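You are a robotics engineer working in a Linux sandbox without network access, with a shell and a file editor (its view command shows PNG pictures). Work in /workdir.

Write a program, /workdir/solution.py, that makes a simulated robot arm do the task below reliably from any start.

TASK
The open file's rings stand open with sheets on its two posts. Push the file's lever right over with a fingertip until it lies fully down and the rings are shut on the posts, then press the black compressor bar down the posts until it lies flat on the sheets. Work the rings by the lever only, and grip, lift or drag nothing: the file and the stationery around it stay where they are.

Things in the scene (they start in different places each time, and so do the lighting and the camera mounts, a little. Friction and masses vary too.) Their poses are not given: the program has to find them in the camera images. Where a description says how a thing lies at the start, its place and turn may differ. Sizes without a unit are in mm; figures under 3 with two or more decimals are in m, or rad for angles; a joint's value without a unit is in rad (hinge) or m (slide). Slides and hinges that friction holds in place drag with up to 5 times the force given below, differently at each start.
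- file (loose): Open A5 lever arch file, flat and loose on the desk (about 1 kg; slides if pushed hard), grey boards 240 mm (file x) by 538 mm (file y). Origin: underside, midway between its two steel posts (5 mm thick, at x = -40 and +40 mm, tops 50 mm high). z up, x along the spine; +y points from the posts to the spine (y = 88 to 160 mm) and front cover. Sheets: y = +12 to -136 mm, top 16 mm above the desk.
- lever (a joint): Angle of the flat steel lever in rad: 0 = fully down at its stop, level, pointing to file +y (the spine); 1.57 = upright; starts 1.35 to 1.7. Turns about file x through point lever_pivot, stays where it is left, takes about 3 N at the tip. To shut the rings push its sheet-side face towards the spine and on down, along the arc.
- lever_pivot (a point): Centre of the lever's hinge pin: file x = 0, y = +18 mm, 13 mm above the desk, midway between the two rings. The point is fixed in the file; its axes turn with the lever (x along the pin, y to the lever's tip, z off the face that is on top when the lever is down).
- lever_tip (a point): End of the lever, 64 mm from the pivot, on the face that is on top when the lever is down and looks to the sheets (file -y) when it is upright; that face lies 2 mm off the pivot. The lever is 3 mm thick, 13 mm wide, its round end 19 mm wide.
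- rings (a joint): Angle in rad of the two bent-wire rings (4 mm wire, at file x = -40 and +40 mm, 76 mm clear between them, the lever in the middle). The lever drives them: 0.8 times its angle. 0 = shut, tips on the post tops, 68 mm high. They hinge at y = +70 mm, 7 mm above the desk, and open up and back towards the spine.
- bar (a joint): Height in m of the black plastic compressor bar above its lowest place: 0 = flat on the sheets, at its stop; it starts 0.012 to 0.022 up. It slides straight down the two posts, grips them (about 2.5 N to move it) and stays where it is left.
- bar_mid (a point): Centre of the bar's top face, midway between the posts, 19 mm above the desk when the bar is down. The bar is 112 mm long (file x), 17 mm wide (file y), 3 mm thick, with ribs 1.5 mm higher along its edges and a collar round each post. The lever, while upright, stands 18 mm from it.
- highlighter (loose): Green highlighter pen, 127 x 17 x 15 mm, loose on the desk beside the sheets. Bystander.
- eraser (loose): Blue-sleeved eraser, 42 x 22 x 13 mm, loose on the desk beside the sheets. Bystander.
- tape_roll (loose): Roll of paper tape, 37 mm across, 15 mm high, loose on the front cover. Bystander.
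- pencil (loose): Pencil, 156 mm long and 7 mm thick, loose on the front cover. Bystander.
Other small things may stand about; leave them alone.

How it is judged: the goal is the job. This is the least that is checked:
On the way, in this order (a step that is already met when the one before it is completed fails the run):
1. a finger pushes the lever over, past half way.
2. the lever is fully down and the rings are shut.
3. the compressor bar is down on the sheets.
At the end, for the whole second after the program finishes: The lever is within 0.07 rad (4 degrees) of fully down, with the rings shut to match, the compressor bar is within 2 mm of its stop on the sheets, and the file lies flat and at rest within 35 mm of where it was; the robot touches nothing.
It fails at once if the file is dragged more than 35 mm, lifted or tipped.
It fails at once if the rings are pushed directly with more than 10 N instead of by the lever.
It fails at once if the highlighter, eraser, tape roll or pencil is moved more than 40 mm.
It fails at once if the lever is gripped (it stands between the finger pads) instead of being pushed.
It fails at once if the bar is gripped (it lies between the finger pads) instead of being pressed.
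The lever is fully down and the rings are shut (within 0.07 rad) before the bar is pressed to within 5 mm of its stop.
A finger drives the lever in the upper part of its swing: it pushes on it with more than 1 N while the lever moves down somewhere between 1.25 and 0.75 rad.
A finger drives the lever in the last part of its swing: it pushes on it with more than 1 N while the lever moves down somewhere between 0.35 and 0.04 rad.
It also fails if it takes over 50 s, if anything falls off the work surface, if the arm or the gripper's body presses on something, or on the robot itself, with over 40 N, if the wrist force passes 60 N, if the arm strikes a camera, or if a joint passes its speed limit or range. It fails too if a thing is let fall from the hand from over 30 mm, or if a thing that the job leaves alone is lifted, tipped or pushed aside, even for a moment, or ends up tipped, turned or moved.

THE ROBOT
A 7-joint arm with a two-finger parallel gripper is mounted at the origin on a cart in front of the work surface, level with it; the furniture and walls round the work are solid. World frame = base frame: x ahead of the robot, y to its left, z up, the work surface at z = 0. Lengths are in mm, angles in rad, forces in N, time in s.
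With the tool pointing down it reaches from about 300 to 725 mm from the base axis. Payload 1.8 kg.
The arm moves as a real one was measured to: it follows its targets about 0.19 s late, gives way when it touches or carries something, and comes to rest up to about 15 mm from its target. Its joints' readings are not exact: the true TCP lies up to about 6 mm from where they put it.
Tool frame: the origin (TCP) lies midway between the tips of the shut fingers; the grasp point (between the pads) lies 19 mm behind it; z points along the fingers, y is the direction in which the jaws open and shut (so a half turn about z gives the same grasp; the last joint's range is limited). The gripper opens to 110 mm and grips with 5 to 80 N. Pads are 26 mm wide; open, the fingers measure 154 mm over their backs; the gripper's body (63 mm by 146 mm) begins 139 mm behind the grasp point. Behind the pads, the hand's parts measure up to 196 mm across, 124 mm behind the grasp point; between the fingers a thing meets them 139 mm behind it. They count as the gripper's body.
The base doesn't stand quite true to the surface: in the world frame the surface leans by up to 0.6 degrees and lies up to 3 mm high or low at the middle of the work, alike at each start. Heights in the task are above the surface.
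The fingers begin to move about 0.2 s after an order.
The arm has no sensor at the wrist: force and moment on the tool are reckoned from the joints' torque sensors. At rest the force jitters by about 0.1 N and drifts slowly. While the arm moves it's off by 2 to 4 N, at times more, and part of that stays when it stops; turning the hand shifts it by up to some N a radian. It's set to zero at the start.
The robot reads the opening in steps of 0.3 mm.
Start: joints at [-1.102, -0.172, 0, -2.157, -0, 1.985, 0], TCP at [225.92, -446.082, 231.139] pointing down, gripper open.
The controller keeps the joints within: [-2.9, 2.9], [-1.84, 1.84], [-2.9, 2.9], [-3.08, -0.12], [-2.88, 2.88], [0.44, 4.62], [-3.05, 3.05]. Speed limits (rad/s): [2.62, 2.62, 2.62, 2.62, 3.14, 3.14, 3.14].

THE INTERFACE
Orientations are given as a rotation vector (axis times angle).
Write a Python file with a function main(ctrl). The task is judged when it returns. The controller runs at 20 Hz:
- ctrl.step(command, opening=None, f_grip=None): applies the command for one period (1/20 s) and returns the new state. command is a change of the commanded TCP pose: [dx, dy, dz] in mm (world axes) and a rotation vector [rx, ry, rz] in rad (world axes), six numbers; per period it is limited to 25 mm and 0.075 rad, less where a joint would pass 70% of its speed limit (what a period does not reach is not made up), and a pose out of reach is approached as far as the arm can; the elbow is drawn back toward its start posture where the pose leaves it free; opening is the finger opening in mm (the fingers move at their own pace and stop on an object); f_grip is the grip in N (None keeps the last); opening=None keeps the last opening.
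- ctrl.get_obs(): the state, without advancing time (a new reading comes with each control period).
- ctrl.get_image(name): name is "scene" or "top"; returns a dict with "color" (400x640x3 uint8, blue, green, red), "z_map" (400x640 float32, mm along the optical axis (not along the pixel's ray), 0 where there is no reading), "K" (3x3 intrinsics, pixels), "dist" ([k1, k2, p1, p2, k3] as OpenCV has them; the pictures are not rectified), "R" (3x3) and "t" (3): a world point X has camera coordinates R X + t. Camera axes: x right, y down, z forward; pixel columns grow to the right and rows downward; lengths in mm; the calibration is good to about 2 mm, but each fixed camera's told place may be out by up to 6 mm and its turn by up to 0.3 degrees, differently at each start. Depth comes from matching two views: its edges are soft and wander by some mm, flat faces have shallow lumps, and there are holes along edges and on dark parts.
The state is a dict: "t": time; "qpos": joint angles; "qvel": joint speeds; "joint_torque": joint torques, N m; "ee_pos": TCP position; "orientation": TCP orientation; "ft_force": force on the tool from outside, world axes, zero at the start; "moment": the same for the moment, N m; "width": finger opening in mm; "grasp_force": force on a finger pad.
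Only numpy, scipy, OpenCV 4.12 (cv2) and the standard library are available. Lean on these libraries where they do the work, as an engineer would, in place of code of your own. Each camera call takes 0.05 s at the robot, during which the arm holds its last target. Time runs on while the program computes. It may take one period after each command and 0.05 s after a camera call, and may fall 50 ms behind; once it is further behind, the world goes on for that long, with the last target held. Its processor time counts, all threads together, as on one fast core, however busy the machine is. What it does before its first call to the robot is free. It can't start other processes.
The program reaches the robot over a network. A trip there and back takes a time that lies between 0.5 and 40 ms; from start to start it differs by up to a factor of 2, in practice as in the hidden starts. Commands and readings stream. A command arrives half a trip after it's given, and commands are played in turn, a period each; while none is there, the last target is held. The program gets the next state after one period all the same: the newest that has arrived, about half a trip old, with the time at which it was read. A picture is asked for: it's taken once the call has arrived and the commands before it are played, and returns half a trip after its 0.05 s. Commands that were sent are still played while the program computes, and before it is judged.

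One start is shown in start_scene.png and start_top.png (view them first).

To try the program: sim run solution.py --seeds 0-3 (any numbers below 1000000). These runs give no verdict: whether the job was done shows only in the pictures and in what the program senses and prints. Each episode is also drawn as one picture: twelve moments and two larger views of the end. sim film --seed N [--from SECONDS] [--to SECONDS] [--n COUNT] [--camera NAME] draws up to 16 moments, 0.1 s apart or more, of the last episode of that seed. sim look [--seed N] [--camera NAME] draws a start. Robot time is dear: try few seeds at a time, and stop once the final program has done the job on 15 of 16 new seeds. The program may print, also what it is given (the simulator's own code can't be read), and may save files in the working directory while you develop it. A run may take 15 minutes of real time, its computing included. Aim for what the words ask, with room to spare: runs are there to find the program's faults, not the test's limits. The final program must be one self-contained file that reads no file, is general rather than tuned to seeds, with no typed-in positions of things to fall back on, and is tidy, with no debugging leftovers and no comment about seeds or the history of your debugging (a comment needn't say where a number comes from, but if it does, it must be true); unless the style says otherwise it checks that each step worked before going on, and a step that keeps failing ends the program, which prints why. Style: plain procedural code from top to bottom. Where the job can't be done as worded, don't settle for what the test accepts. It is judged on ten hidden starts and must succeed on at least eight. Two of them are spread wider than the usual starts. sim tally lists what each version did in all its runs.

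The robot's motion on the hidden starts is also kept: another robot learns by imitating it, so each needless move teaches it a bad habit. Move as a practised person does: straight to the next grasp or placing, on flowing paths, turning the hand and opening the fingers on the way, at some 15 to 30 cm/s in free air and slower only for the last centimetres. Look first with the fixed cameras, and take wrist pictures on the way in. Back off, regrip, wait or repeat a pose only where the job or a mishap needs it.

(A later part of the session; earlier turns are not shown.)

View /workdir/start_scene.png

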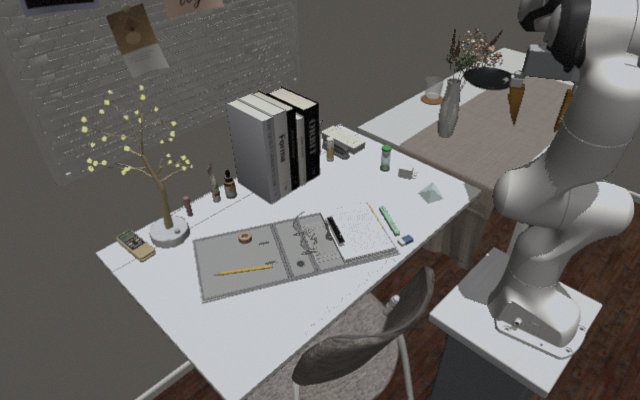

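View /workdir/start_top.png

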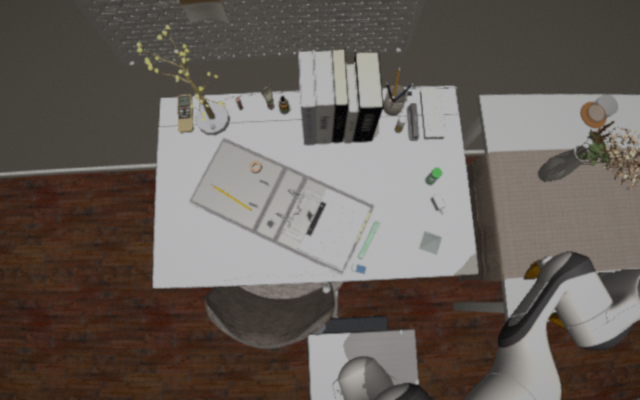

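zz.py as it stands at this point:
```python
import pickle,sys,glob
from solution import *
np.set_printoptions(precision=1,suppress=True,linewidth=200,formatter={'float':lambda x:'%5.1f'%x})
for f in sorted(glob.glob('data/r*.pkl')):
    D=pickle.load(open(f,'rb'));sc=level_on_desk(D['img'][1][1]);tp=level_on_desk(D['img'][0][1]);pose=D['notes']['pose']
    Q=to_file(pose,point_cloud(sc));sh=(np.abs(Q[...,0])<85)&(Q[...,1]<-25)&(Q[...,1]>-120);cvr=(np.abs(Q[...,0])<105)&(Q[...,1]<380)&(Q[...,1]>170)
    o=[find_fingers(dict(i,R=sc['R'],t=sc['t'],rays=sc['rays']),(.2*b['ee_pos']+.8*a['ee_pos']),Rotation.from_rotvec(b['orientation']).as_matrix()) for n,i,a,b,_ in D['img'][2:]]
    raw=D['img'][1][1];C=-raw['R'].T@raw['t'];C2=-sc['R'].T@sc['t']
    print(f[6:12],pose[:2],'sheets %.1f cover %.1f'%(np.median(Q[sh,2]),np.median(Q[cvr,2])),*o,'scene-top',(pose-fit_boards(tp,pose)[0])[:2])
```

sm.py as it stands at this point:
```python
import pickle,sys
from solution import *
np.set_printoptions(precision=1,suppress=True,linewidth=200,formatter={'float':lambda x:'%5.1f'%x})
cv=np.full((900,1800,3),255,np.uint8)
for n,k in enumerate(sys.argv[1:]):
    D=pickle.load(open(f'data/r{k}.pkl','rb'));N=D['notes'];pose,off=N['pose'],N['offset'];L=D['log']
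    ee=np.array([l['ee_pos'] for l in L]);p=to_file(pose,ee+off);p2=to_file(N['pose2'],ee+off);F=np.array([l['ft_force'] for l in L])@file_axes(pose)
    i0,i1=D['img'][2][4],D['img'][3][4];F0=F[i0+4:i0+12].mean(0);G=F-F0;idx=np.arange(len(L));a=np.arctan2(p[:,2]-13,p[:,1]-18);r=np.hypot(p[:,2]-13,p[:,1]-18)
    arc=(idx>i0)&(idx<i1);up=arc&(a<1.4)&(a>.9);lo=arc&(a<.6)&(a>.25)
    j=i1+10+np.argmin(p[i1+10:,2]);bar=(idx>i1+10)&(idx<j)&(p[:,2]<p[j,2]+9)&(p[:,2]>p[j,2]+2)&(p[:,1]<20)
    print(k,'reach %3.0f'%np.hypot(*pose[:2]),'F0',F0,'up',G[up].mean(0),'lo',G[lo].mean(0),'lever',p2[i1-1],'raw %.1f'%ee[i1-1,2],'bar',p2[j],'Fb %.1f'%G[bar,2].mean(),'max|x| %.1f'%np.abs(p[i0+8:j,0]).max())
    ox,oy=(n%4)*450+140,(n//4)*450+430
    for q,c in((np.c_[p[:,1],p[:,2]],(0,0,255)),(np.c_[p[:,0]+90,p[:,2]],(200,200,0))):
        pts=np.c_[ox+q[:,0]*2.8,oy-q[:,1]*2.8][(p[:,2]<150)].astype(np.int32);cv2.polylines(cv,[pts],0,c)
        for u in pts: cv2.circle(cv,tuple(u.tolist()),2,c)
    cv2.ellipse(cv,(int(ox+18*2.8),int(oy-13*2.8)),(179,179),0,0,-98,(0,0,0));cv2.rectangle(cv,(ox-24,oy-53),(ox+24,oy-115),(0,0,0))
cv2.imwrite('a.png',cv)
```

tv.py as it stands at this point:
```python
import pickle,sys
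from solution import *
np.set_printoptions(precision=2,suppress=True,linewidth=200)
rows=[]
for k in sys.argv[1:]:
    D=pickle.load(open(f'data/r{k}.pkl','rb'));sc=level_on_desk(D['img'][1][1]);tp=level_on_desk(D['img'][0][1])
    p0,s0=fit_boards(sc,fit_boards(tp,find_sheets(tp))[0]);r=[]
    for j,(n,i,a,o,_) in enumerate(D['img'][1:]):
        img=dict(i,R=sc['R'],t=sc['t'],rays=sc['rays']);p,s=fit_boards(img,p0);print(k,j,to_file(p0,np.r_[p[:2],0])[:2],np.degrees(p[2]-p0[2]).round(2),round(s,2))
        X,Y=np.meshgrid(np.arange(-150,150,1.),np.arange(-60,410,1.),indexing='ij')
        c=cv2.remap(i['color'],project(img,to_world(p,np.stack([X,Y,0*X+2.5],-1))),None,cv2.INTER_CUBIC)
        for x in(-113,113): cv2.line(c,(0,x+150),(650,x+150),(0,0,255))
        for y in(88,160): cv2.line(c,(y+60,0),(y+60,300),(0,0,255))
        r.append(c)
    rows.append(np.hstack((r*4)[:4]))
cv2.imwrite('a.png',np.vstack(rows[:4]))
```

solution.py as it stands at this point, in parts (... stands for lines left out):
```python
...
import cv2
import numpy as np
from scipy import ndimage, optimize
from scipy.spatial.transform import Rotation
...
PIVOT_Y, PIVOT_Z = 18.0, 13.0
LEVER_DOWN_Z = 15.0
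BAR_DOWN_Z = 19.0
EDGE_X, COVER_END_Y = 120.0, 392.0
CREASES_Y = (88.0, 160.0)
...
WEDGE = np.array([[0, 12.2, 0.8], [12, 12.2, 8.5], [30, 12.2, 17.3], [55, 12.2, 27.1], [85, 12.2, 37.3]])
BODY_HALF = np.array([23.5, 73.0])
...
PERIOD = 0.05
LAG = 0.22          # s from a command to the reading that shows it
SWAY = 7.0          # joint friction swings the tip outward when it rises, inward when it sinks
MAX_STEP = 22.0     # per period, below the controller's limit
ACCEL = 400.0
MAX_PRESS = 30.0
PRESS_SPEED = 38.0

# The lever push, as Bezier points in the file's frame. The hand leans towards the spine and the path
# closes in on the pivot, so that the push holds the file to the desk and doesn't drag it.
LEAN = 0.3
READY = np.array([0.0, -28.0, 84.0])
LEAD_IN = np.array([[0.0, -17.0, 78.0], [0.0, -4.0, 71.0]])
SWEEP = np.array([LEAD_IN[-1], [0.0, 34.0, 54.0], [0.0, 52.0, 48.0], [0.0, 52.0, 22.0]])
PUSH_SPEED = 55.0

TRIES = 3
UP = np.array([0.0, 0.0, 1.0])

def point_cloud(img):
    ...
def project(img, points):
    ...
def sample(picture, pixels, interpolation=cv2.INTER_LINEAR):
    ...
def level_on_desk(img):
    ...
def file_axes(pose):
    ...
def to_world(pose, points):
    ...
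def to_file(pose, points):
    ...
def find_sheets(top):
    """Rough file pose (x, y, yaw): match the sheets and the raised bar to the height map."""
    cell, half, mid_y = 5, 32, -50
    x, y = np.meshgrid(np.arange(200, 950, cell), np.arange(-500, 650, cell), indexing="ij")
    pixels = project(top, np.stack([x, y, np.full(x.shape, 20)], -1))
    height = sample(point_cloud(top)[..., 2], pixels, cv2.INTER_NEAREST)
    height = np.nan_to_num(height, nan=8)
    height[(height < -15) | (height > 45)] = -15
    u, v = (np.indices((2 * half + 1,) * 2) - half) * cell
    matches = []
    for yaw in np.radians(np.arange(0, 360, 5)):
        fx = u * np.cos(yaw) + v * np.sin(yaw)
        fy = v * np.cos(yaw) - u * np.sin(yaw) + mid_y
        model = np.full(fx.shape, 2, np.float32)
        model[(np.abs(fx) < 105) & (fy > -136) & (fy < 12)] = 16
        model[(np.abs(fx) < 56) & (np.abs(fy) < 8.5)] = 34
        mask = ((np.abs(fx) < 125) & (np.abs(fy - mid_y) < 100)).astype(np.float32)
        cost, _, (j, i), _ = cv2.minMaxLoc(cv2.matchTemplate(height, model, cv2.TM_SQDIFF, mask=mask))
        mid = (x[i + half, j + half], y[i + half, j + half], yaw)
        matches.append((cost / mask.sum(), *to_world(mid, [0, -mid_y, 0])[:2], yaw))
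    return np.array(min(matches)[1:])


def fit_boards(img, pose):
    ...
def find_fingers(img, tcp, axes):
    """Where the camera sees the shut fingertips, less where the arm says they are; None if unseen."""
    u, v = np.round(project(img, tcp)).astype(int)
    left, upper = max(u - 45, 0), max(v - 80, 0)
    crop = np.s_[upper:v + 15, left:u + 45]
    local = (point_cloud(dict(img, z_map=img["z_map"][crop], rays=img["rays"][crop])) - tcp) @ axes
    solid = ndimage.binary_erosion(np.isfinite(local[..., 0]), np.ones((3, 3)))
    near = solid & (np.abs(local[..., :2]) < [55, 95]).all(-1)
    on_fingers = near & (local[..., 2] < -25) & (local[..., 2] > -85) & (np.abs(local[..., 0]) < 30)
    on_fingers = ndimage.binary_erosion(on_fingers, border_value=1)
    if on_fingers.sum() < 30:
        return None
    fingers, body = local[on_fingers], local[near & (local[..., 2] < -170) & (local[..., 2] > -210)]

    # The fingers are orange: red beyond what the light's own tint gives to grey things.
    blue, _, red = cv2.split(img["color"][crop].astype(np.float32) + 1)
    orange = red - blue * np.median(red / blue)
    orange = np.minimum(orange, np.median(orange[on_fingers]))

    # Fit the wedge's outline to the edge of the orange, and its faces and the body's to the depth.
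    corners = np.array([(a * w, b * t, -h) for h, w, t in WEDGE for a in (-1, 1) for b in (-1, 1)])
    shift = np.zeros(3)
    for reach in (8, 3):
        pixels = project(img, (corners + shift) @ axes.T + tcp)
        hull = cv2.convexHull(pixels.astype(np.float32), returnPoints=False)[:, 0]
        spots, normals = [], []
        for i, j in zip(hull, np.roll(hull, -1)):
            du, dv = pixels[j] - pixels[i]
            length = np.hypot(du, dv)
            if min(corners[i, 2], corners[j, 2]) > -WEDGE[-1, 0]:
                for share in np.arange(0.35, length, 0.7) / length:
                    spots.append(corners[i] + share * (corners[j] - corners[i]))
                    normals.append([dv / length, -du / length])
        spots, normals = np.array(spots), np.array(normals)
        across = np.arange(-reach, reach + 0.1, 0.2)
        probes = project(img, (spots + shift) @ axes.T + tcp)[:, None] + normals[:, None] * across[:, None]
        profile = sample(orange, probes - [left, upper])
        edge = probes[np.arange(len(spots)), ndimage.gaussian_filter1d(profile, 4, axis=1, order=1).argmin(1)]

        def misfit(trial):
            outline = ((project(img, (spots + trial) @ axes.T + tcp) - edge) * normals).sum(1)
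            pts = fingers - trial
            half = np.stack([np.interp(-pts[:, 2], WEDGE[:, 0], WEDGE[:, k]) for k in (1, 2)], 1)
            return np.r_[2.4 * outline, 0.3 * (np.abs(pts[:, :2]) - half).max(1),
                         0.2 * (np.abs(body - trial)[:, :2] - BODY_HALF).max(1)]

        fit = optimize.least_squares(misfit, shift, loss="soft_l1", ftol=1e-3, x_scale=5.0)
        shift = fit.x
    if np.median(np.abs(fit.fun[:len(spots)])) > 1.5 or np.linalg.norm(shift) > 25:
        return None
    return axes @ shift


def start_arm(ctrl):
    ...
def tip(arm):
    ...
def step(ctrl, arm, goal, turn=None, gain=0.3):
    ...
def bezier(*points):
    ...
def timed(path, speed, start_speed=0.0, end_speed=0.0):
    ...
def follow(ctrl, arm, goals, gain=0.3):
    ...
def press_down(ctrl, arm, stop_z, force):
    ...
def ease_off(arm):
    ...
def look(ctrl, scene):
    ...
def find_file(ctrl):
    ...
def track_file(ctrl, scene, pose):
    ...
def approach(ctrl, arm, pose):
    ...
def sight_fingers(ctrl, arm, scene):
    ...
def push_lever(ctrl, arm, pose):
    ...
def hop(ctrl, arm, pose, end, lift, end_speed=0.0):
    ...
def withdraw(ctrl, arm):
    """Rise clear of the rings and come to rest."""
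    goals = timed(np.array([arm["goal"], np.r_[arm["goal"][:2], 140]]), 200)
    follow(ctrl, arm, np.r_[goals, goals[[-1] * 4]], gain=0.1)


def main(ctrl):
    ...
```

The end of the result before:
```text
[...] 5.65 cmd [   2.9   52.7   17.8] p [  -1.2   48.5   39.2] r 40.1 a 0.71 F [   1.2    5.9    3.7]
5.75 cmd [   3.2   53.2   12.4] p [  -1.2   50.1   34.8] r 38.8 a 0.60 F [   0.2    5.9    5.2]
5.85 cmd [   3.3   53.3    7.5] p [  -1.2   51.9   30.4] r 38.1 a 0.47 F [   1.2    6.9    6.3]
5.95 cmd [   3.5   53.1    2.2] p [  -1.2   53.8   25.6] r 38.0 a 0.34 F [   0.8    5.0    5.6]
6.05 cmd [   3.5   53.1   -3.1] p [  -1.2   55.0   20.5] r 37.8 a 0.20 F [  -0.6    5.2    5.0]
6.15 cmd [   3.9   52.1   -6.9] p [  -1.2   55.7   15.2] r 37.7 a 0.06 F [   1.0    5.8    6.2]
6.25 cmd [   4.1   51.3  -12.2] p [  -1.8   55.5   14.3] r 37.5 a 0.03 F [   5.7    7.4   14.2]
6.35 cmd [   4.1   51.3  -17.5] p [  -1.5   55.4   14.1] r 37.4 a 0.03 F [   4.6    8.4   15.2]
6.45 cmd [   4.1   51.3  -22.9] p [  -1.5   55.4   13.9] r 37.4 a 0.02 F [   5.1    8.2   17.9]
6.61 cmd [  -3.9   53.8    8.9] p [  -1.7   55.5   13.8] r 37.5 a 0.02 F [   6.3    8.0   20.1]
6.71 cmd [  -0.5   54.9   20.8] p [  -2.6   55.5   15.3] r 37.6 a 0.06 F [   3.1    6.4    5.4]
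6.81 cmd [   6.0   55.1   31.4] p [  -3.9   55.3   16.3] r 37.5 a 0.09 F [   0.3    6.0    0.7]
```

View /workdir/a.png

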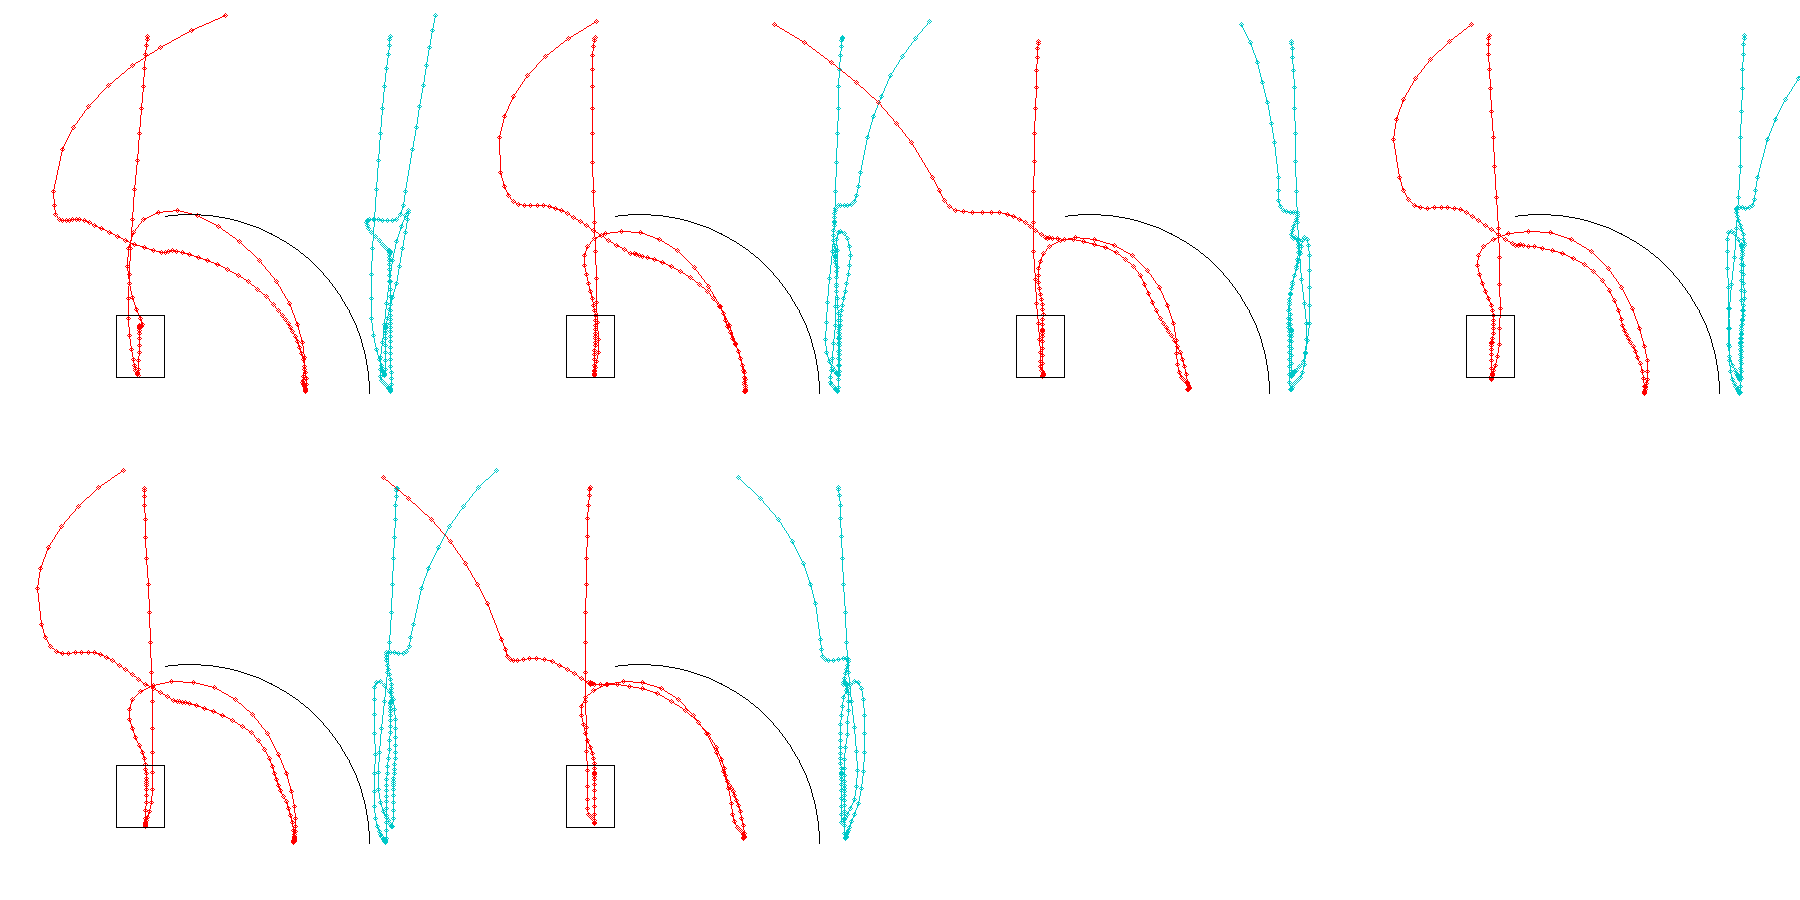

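```bash
cd /workdir; cat > ev.py <<'E'
import pickle,sys
from solution import *
T=[]
for k in sys.argv[1:]:
    D=pickle.load(open(f'data/r{k}.pkl','rb'));sc=level_on_desk(D['img'][1][1]);pose=D['notes']['pose'];col=[]
    for im in (sc,D['img'][-1][1]):
        u=project(sc,to_world(pose,[0,30,30])).astype(int);x,y=u-[40,32];c=cv2.resize(im['color'][y:y+64,x:x+80],None,fx=7,fy=7,interpolation=cv2.INTER_CUBIC)
        if im is not sc:
            for p in([0,82,15],[56,0,19],[-56,0,19],[40,0,50],[-40,0,50]): cv2.circle(c,tuple(((project(sc,to_world(pose,p))-[x,y]+.5)*7).astype(int).tolist()),4,(0,0,255),-1)
        col.append(c)
    T.append(np.vstack(col))
cv2.imwrite('a.png',np.hstack(T))
E
python3 ev.py 197409 198388 194199
python3 - <<'E'
import glob,pickle,numpy as np
src=open('/workdir/solution.py').read().replace("return np.array(min(matches)[1:])","return np.array(sorted(matches))").replace("np.arange(-500, 650, cell)","np.arange(-550, 750, cell)")
exec(src)
for f in sorted(glob.glob('/workdir/data/r*.pkl')):
    m=find_sheets(level_on_desk(pickle.load(open(f,'rb'))['img'][0][1]));far=np.abs((m[:,3]-m[0,3]+np.pi)%(2*np.pi)-np.pi)>.6
    print(m[0].round(1),m[far][0].round(1))
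E
```

View /workdir/a.png

View /workdir/pics/film_28_18.png

```text
[ 21.5 520.  240.    3.1] [ 38.2 520.  365.    0. ]
[ 27.4 610.6 250.2   3.1] [ 49.9 623.7 369.2   6.1]
[ 25.1 617.9 353.    2.8] [ 48.8 657.1 462.    5.9]
[ 28.3 492.9 176.7   3.4] [5.000e+01 4.663e+02 2.942e+02 2.000e-01]
[ 25.6 574.4 145.2   3.2] [ 48.1 565.  270.    0. ]
[3.060e+01 5.813e+02 9.920e+01 2.000e-01] [ 51.1 598.7 -19.2   3.3]
[ 24.4 553.7 175.8   3.3] [4.380e+01 5.313e+02 2.942e+02 2.000e-01]
[ 25.  583.7 -25.8   6.1] [  44.5  561.3 -144.2    3. ]
[ 22.6 575.  143.3   5.8] [ 38.4 515.   36.7   2.6]
[ 32.8 623.9 264.7   2.7] [ 57.1 676.1 375.3   5.8]
[ 23.4 483.7  74.2   6.1] [ 49.  461.3 -44.2   3. ]
[ 23.5 489.4 225.2   3.2] [4.200e+01 4.756e+02 3.498e+02 1.000e-01]
[ 23.3 473.7 164.2   6.1] [ 44.5 456.3  40.8   3. ]
[ 24.6 486.1 244.7   3.6] [4.430e+01 4.339e+02 3.553e+02 4.000e-01]
```

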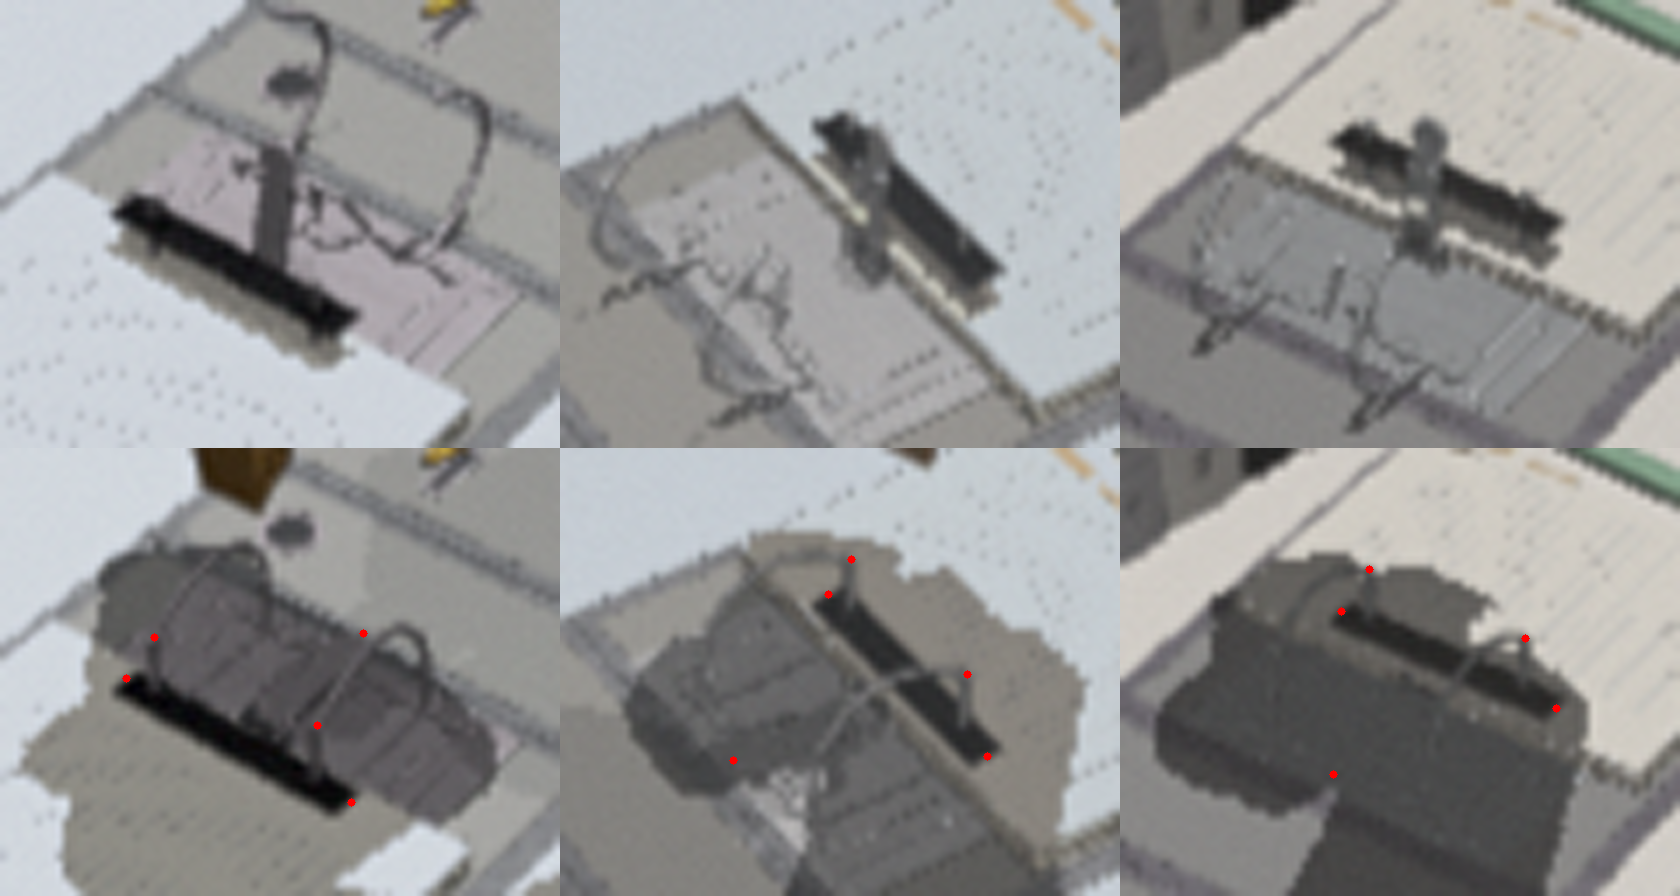

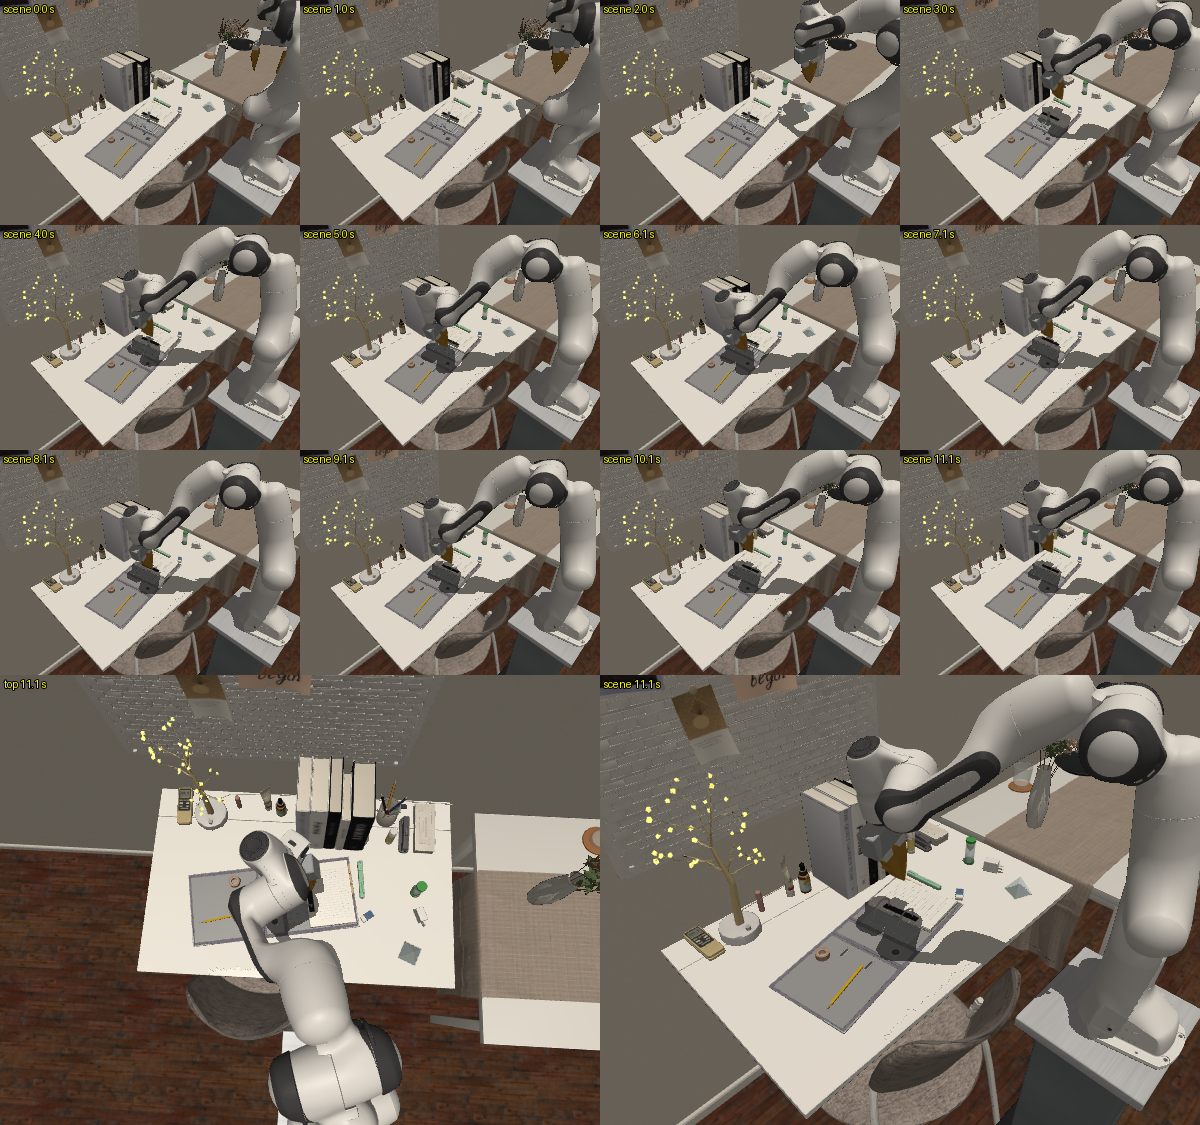

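```bash
cd /workdir; L=""; for s in $(seq 19 58); do L="$L $(sim look --seed $s --camera top | awk '{print $2}')"; done; python3 - $L <<'E'
import cv2,numpy as np,sys
L=[]
for s,f in enumerate(sys.argv[1:],19):
    c=cv2.imread(f)[90:300,150:470].copy();cv2.putText(c,str(s),(5,25),0,.8,(0,0,255),2);L.append(c)
cv2.imwrite('a.png',np.vstack([np.hstack(L[i:i+5]) for i in range(0,40,5)]))
E
```

View /workdir/a.png

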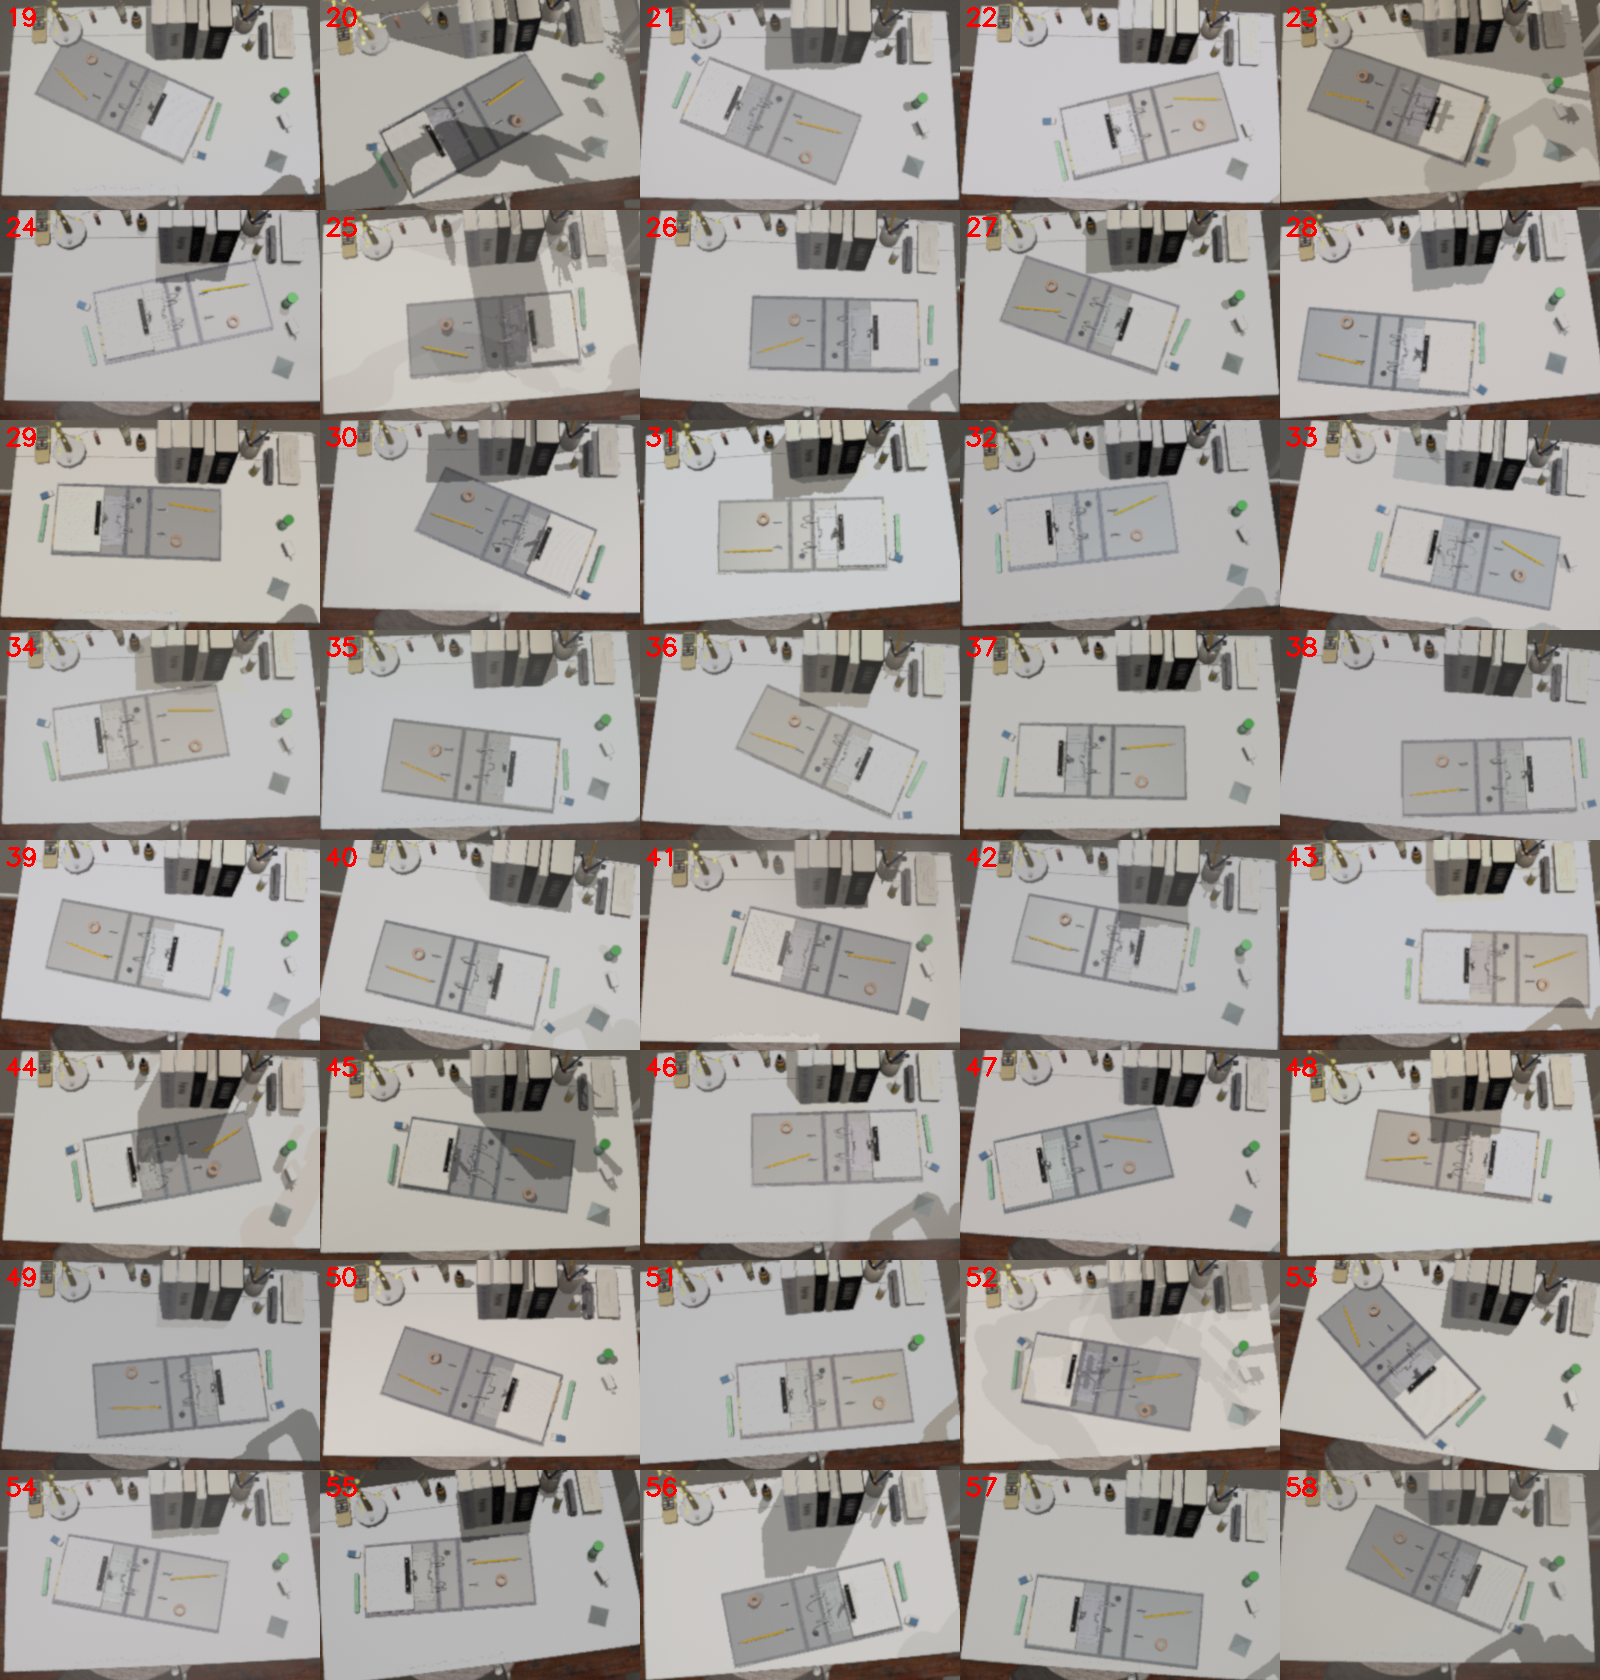

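```bash
cd /workdir; python3 - <<'E'
s=open('solution.py').read()
s=s.replace("np.arange(-500, 650, cell)","np.arange(-550, 750, cell)")
s=s.replace('''    if on_fingers.sum() < 30:
        return None
    fingers, body = local[on_fingers], local[near & (local[..., 2] < -170) & (local[..., 2] > -210)]
''','''    fingers, body = local[on_fingers], local[near & (local[..., 2] < -170) & (local[..., 2] > -210)]
    corners = np.array([(a * w, b * t, -h) for h, w, t in WEDGE for a in (-1, 1) for b in (-1, 1)])
''')
s=s.replace('''    orange = np.minimum(orange, np.median(orange[on_fingers]))
''','''    expected = cv2.convexHull((project(img, corners @ axes.T + tcp) - [left, upper]).astype(np.int32))
    level = np.percentile(orange[cv2.fillConvexPoly(np.zeros_like(orange), expected, 1) > 0], 80)
    if level < 6 or len(fingers) + len(body) < 100:
        return None
    orange = np.minimum(orange, 0.85 * level)
''')
s=s.replace('''depth.
    corners = np.array([(a * w, b * t, -h) for h, w, t in WEDGE for a in (-1, 1) for b in (-1, 1)])
''','''depth.
''')
s=s.replace("[[0.0, -17.0, 78.0], [0.0, -4.0, 71.0]]","[[0.0, -17.0, 77.0], [0.0, -5.0, 70.0]]")
s=s.replace("arm[\"goal\"][:2], 140]","arm[\"goal\"][:2], 110]")
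open('solution.py','w').write(s)
E
python3 zz.py | cut -c1-130
cat solution.py > e2.py; cat >> e2.py <<'E'

def main(ctrl):
    import pickle
    scene,pose,mp=find_file(ctrl);arm=start_arm(ctrl);approach(ctrl,arm,mp);S=[]
    for k in range(4):
        r0=arm['turn']
        for i in range(1,15): step(ctrl,arm,arm['goal'],Rotation.from_euler('z',(.2 if k else 0)*min(1,i/7))*r0)
        img=look(ctrl,scene);o=ctrl.get_obs();S.append((img,o))
        print(k,find_fingers(img,o['ee_pos'],Rotation.from_rotvec(o['orientation']).as_matrix()))
    pickle.dump(S,open('/workdir/data/e2.pkl','wb'))
E
sim run e2.py --seeds 56
cat solution.py wrap.txt > dev.py; sim run dev.py --seeds 20,23,25,53,56 | tee out.txt | grep -v drawn; python3 sm.py $(awk '/ log /{print $2}' out.txt)
python3 - <<'E'
import pickle
from solution import *
T=[]
for img,o in pickle.load(open('data/e2.pkl','rb')):
    ax=Rotation.from_rotvec(o['orientation']).as_matrix();off=find_fingers(img,o['ee_pos'],ax)
    u=project(img,o['ee_pos']);x,y=int(u[0])-35,int(u[1])-55
    c=cv2.resize(img['color'][y:y+70,x:x+70],None,fx=6,fy=6,interpolation=cv2.INTER_CUBIC)
    co=np.array([(a*w,b*t,-h) for h,w,t in WEDGE for a in(-1,1) for b in(-1,1)])
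    h=cv2.convexHull(project(img,co@ax.T+o['ee_pos']+(0 if off is None else off)).astype(np.float32))
    cv2.polylines(c,[((h-[x,y]+.5)*6).astype(np.int32)],1,(0,0,255));T.append(c)
cv2.imwrite('b.png',np.hstack(T))
E
```

View /workdir/b.png

View /workdir/a.png

```text
191071 [518.8 234.9] sheets 15.2 cover 2.4 [ -6.3  -3.5  -1.9] [ -5.3  -4.6  -3.1] [ -4.9  -3.8  -1.2] scene-top [ -1.6  -7.4]
192024 [614.4 255.3] sheets 14.6 cover 2.7 [  3.6   1.5  -3.6] [  3.9   1.1  -3.9] [  4.7   1.8  -4.5] scene-top [  6.0   3.2]
192856 [624.6 348.0] sheets 15.7 cover 1.8 [ -0.4   2.0  -4.3] [ -0.5   1.9  -3.5] [  0.4   2.2  -4.6] scene-top [  5.8  -4.6]
192974 [499.8 174.0] sheets 16.1 cover 2.1 [ -5.4  -3.6  -3.2] [ -5.7  -1.9  -0.2] [ -4.7  -3.1  -2.5] scene-top [  5.8  -3.0]
193420 [582.4 148.6] sheets 16.5 cover 2.1 [  1.3   6.2  -1.2] [  2.0   6.5  -1.4] [  2.8   7.1  -2.6] scene-top [  9.7   1.7]
194199 [576.8  95.3] sheets 14.7 cover 2.2 [ -4.4  -2.4  -0.5] [ -3.4  -4.8  -5.7] [ -2.5  -2.8  -4.2] scene-top [ -2.7  -7.3]
194519 [558.2 185.7] sheets 16.7 cover 2.4 [ -1.2   5.5  -2.9] [ -3.5   6.8  -1.8] [ -2.1   6.4  -2.0] scene-top [  2.3  10.3]
195044 [585.5 -19.6] sheets 16.1 cover 2.6 [ -1.0   4.9  -0.5] [ -1.8   3.2  -4.0] [ -0.1   4.7  -1.5] scene-top [  1.7   6.9]
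195273 [575.7 139.3] sheets 14.8 cover 1.4 [ -3.6  -1.1  -2.8] [ -3.4  -1.3  -2.6] [ -2.7  -0.4  -3.6] scene-top [ -2.1  -4.8]
196213 [611.0 266.6] sheets 15.1 cover 1.8 [-10.0  -1.8  -6.6] [-10.3  -1.8  -5.8] [ -9.3  -1.3  -6.0] scene-top [-11.3  -0.9]
197299 [477.2  79.4] sheets 13.8 cover 2.2 [ -4.6   7.0   0.2] [ -4.4   6.4  -1.4] [ -3.8   7.0  -0.4] scene-top [ -5.9   5.0]
197409 [497.5 229.3] sheets 15.8 cover 2.2 [  0.4   2.0   0.4] [  2.1   1.7  -1.0] [  2.0   1.5  -0.8] scene-top [  5.1   0.4]
198388 [480.8 165.1] sheets 14.3 cover 1.1 [ -0.3  -1.1   0.0] [  0.1  -1.9  -3.4] [  2.1  -1.6  -4.4] scene-top [  4.8   1.2]
199489 [489.4 246.3] sheets 15.4 cover 2.4 [ -3.6   1.3  -4.2] [ -2.8   0.9  -4.6] [ -3.9   3.1  -3.0] scene-top [  0.8  -1.2]
seed 56: ran (7.07 s, 0.21 s of it while the program computed)
  peaks (forces smoothed over 0.04 s; joint_speed as a share of its limit): {'wrist_N': 1.02, 'joint_speed': 0.22}
  printed:
    0 [-1.41433773  3.27059073 -0.23547107]
    1 [-0.42725291  2.4016086  -2.41714706]
    2 [-1.50384796  2.5868944  -0.91727184]
    3 [-0.64065776  1.77493297 -2.55361874]
seed 56 drawn, picture: /workdir/pics/film_29_56.png
1 run
seed 20: ran (11.47 s, 0.24 s of it while the program computed)
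  peaks (forces smoothed over 0.04 s; joint_speed as a share of its limit): {'wrist_N': 19.11, 'joint_speed': 0.25}
  printed:
    [482.04 264.35   3.53] [-5.33 -3.96 -0.69]
    track [0.11 0.25 0.  ] 0.0013455018470911462 0.9615384615384616
    Lever: the fingertips stopped 13.4 mm above the desk.
    Bar: the fingertips stopped 18.6 mm above the desk.
    Done: the rings are shut and the bar is down.
    log 199162
seed 23: ran (11.62 s, 0.26 s of it while the program computed)
  peaks (forces smoothed over 0.04 s; joint_speed as a share of its limit): {'wrist_N': 21.47, 'joint_speed': 0.31}
  printed:
    [541.98 141.23   5.88] [-6.79 -0.56 -0.6 ]
    track [0.07 0.03 0.  ] 1.629091711929931e-05 0.9833333333333333
    Lever: the fingertips stopped 14.1 mm above the desk.
    Bar: the fingertips stopped 19.2 mm above the desk.
    Done: the rings are shut and the bar is down.
    log 196757
seed 25: ran (10.36 s, 0.26 s of it while the program computed)
  peaks (forces smoothed over 0.04 s; joint_speed as a share of its limit): {'wrist_N': 19.51, 'joint_speed': 0.23}
  printed:
    [508.84 -41.58  -0.  ] [-12.    -5.57   0.02]
    track [1.62 0.47 0.  ] 0.005885018745573794 0.8181818181818182
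    Lever: the fingertips stopped 14.5 mm above the desk.
    Bar: the fingertips stopped 19.7 mm above the desk.
    Done: the rings are shut and the bar is down.
    log 196703
seed 53: ran (11.21 s, 0.26 s of it while the program computed)
  peaks (forces smoothed over 0.04 s; joint_speed as a share of its limit): {'wrist_N': 17.6, 'joint_speed': 0.34}
  printed:
    [522.45 217.34   5.61] [-1.68  9.52 -0.11]
    track [ 1.06 -0.2   0.  ] 0.003945496536449156 1.0
    Lever: the fingertips stopped 14.6 mm above the desk.
    Bar: the fingertips stopped 19.6 mm above the desk.
    Done: the rings are shut and the bar is down.
    log 188219
seed 56: ran (10.6 s, 0.26 s of it while the program computed)
  peaks (forces smoothed over 0.04 s; joint_speed as a share of its limit): {'wrist_N': 22.37, 'joint_speed': 0.22}
  printed:
    [490.57 -19.37   0.13] [-3.26  5.19  0.91]
    track [ 0.04 -0.02  0.  ] -0.0012906065975591408 0.9242424242424242
    Lever: the fingertips stopped 15.1 mm above the desk.
    Bar: the fingertips stopped 20.3 mm above the desk.
    Done: the rings are shut and the bar is down.
    log 199588
5 run
199162 reach 550 F0 [  5.4   4.4   1.7] up [  1.1  -1.6   4.3] lo [  1.4  -0.8   3.6] lever [ -0.9  55.5  13.4] raw 14.1 bar [ -0.7   0.2  18.1] Fb 3.7 max|x| 5.0
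196757 reach 560 F0 [ -4.8   1.5  -1.5] up [  0.9  -0.6   4.0] lo [  0.0   1.1   4.7] lever [ -1.2  54.1  14.1] raw 14.7 bar [ -0.6   0.0  19.1] Fb 4.9 max|x| 6.1
196703 reach 511 F0 [ -1.0  -0.2   1.8] up [ -0.4  -1.6   3.4] lo [ -1.7   1.2   4.9] lever [  0.5  56.0  14.5] raw 14.4 bar [ -0.2   1.7  19.4] Fb 4.7 max|x| 7.8
188219 reach 566 F0 [  0.2  -1.4   1.2] up [  0.9  -2.3   2.7] lo [  0.2   1.1   6.9] lever [ -1.6  54.9  14.6] raw 14.7 bar [ -1.0  -0.5  19.4] Fb 6.3 max|x| 5.8
199588 reach 491 F0 [  1.8   4.4  -1.0] up [ -0.1  -0.5   3.4] lo [ -0.4   0.0   5.4] lever [  2.1  54.4  15.1] raw 14.2 bar [  0.1  -0.4  20.2] Fb 3.3 max|x| 6.9
```

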